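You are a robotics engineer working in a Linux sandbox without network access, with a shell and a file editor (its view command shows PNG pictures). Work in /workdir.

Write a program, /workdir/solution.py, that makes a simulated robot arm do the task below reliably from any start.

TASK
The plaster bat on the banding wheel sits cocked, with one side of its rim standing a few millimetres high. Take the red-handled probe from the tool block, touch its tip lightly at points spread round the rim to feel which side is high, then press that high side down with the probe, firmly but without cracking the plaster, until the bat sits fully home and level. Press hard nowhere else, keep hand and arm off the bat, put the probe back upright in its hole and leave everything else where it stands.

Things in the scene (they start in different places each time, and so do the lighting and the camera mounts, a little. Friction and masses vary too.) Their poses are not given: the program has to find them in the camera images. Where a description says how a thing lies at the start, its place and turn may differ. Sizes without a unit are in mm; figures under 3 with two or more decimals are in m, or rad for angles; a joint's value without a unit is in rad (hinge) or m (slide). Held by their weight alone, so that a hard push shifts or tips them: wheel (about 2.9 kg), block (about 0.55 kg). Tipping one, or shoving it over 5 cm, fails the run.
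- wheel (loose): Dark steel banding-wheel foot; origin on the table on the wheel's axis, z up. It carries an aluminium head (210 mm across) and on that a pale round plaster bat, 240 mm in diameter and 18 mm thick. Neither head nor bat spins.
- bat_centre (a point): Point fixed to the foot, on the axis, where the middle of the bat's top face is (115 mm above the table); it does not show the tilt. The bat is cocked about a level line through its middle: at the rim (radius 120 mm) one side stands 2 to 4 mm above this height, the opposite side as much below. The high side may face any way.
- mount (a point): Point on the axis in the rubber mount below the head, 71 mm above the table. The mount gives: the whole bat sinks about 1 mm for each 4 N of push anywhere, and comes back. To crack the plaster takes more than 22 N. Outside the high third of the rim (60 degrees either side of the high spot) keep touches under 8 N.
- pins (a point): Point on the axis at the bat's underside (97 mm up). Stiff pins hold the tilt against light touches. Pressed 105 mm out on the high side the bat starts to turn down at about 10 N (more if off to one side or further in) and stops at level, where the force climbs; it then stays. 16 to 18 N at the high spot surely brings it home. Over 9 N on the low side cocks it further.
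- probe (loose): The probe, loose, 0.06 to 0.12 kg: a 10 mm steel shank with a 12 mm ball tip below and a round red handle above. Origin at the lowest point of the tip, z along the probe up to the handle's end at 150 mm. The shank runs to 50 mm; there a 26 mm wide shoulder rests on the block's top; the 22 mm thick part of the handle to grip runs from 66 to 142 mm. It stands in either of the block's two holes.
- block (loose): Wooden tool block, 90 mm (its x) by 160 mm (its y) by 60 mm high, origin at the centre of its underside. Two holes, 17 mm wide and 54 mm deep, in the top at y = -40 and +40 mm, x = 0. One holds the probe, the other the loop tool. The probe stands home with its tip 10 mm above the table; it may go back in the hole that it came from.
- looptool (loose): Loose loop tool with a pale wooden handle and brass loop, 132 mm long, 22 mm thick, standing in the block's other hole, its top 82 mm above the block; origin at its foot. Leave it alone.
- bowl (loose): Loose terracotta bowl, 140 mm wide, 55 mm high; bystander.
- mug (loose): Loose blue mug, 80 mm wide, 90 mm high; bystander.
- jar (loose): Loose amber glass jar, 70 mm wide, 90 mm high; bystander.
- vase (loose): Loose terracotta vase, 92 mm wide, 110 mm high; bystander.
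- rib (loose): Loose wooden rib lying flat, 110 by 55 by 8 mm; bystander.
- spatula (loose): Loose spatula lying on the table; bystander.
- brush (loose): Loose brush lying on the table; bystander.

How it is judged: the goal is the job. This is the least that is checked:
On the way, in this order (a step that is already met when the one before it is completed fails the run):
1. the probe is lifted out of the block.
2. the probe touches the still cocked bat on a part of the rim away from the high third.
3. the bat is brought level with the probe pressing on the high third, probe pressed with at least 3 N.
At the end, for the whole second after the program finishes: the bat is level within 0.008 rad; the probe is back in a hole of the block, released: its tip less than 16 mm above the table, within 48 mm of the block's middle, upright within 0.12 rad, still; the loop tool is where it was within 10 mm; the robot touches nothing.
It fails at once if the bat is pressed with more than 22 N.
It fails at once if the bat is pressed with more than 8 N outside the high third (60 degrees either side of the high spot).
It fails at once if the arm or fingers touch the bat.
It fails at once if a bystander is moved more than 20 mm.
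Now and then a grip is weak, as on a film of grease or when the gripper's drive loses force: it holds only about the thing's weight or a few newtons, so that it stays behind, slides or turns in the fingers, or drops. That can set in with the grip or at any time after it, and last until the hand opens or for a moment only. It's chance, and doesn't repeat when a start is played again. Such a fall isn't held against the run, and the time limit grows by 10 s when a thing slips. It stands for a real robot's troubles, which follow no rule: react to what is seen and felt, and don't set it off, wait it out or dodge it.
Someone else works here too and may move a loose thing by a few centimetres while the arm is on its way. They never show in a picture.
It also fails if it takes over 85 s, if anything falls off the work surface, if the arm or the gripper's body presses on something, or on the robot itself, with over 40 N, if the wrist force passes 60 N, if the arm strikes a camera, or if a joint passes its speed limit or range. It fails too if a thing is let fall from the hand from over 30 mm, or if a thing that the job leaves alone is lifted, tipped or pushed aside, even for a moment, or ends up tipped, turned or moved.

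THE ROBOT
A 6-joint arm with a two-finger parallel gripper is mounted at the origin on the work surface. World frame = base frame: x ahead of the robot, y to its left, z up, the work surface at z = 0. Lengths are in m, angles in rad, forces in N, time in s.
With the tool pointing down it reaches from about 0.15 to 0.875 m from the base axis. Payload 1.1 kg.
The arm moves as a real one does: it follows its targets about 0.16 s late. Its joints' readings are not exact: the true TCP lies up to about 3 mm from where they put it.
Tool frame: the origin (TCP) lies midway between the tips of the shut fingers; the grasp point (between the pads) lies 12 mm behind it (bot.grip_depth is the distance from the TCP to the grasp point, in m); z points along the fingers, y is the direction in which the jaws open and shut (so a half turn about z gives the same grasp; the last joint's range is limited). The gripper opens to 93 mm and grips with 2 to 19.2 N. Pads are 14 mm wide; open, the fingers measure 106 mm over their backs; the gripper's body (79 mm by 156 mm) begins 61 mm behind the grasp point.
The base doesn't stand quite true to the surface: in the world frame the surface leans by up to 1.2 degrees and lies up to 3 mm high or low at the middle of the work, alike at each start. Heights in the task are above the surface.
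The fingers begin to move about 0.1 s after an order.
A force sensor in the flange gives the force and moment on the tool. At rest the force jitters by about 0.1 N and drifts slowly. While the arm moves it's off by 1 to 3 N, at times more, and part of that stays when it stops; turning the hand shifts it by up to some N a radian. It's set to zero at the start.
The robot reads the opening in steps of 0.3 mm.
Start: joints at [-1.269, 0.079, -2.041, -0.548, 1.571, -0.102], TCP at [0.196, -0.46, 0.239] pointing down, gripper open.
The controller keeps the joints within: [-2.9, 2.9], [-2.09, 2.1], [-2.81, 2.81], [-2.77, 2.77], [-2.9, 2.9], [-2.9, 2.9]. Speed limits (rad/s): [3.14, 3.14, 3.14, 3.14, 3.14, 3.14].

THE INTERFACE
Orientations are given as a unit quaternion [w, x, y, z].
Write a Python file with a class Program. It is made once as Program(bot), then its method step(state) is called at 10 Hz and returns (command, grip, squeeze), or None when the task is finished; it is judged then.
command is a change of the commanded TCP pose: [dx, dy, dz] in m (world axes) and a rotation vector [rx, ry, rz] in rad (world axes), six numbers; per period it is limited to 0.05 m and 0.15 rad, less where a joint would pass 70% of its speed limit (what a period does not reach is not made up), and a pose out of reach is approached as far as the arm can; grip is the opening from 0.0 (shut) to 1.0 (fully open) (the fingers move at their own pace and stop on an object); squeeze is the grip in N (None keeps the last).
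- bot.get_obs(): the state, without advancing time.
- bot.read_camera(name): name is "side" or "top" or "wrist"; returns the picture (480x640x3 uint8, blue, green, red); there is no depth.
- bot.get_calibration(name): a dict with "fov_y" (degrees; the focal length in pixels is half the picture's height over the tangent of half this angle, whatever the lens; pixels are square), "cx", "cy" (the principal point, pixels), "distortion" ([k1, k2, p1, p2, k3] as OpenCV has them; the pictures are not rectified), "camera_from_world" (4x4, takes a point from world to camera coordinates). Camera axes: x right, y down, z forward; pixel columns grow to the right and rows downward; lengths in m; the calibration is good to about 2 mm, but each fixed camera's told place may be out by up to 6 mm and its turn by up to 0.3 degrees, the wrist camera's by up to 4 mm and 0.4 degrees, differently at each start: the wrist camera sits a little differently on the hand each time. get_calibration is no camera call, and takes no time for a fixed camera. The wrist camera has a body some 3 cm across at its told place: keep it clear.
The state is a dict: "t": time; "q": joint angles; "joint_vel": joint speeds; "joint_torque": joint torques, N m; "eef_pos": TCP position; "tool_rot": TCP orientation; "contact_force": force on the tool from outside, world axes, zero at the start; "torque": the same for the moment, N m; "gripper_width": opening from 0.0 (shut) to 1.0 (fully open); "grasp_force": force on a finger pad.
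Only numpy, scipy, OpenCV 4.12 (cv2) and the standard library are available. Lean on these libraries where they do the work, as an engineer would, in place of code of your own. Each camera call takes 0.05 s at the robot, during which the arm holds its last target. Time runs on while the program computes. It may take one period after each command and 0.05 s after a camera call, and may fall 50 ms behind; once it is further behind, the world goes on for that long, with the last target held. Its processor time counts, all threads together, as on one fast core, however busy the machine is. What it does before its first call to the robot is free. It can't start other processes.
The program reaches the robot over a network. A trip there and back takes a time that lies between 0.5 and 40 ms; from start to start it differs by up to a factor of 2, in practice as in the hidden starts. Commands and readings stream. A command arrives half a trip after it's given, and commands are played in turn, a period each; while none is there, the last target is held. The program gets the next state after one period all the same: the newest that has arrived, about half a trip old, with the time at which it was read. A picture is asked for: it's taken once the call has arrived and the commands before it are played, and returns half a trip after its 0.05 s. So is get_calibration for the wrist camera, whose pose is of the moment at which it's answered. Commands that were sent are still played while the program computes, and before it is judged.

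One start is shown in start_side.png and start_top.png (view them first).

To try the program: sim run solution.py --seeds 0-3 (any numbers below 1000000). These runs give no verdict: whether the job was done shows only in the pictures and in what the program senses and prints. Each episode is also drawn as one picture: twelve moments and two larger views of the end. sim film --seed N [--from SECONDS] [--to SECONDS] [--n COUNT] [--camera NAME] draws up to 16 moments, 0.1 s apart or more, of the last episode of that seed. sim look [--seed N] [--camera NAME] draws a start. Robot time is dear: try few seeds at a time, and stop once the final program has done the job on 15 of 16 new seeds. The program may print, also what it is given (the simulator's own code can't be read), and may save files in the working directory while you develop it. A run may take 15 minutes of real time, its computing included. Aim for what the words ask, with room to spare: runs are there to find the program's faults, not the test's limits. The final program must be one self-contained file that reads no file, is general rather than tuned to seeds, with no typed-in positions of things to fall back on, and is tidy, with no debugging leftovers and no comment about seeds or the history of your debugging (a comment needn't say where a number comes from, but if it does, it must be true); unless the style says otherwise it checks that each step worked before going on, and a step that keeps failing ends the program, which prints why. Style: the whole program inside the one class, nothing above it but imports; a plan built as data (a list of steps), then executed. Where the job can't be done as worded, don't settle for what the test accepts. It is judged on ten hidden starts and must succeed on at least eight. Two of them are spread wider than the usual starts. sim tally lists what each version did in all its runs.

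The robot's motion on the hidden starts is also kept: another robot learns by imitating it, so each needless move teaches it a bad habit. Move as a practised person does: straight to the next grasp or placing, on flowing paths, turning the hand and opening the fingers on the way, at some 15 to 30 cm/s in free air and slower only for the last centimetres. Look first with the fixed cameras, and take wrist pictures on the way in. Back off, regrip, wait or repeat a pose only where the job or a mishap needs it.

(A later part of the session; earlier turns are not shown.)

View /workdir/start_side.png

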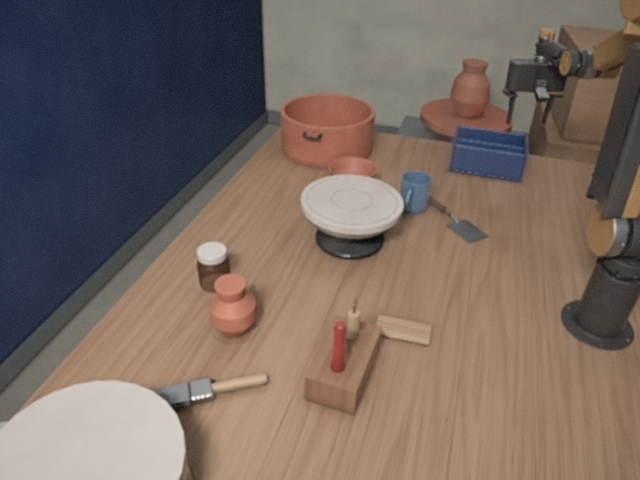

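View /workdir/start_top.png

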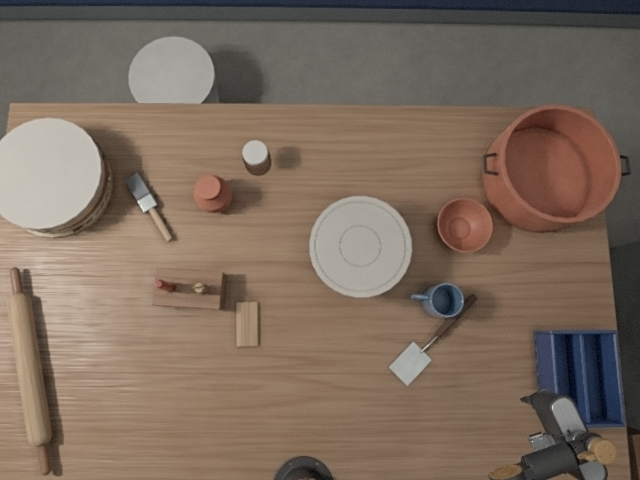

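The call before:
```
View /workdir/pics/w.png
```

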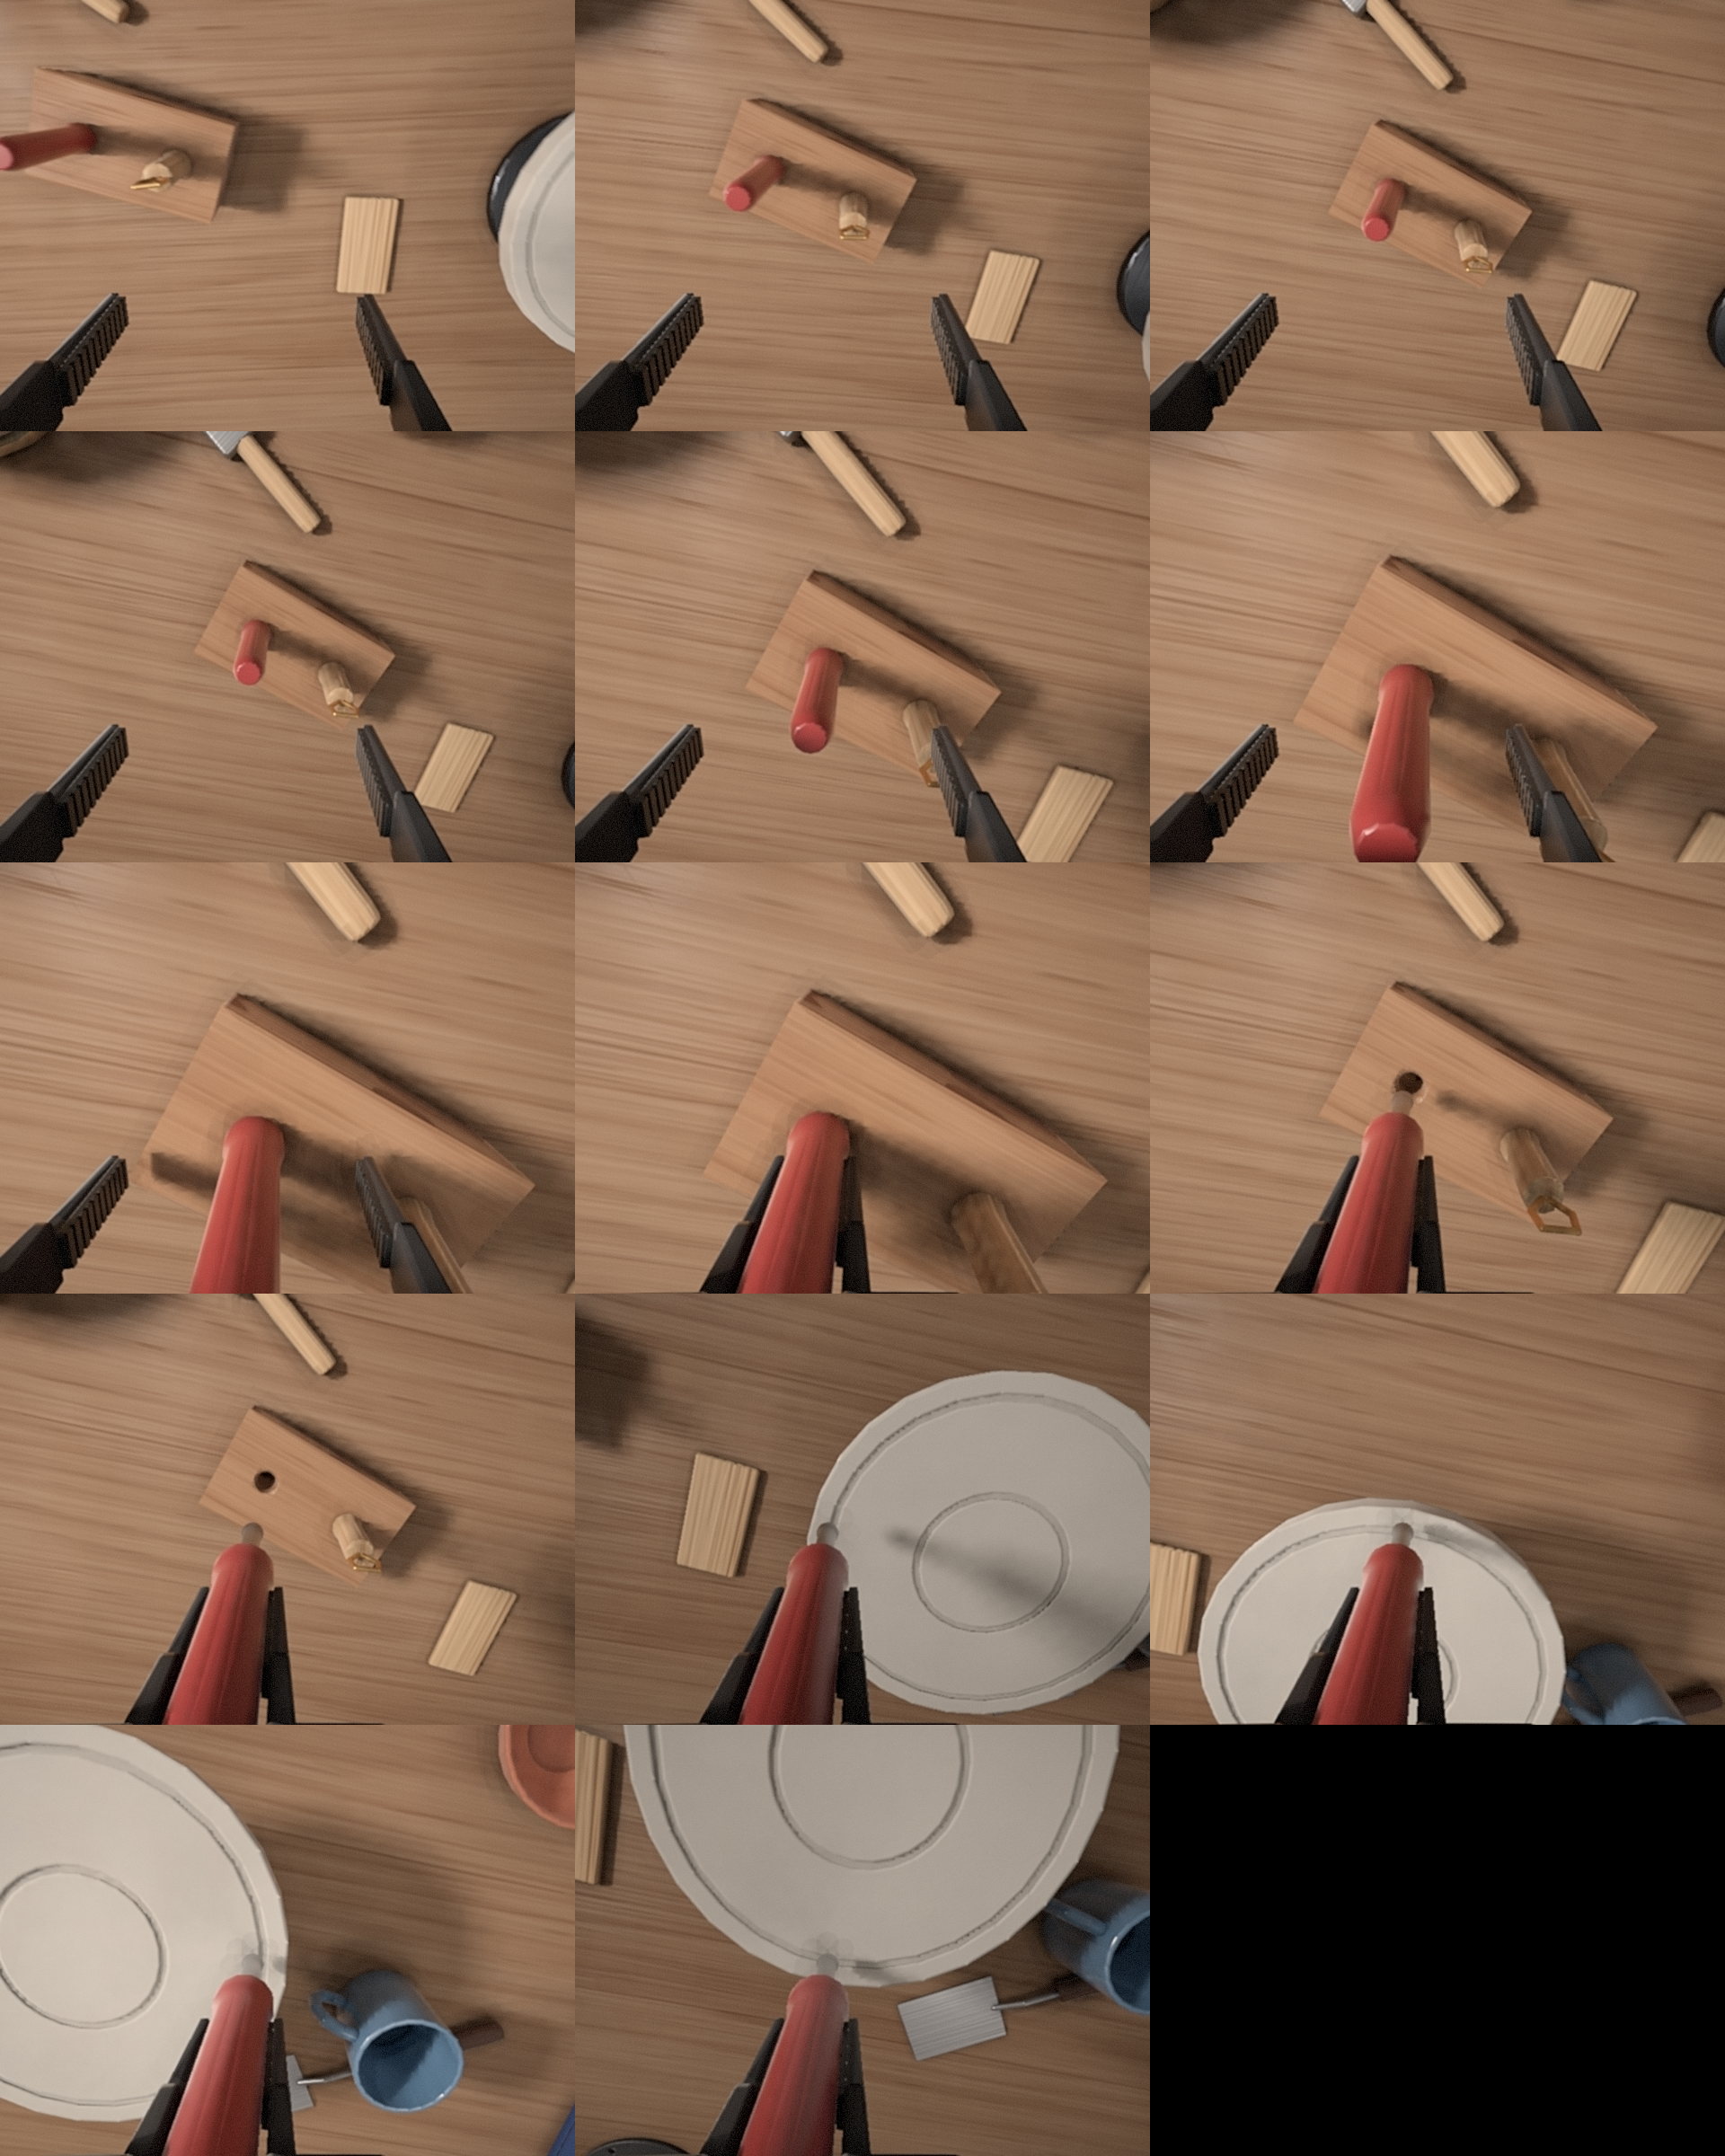

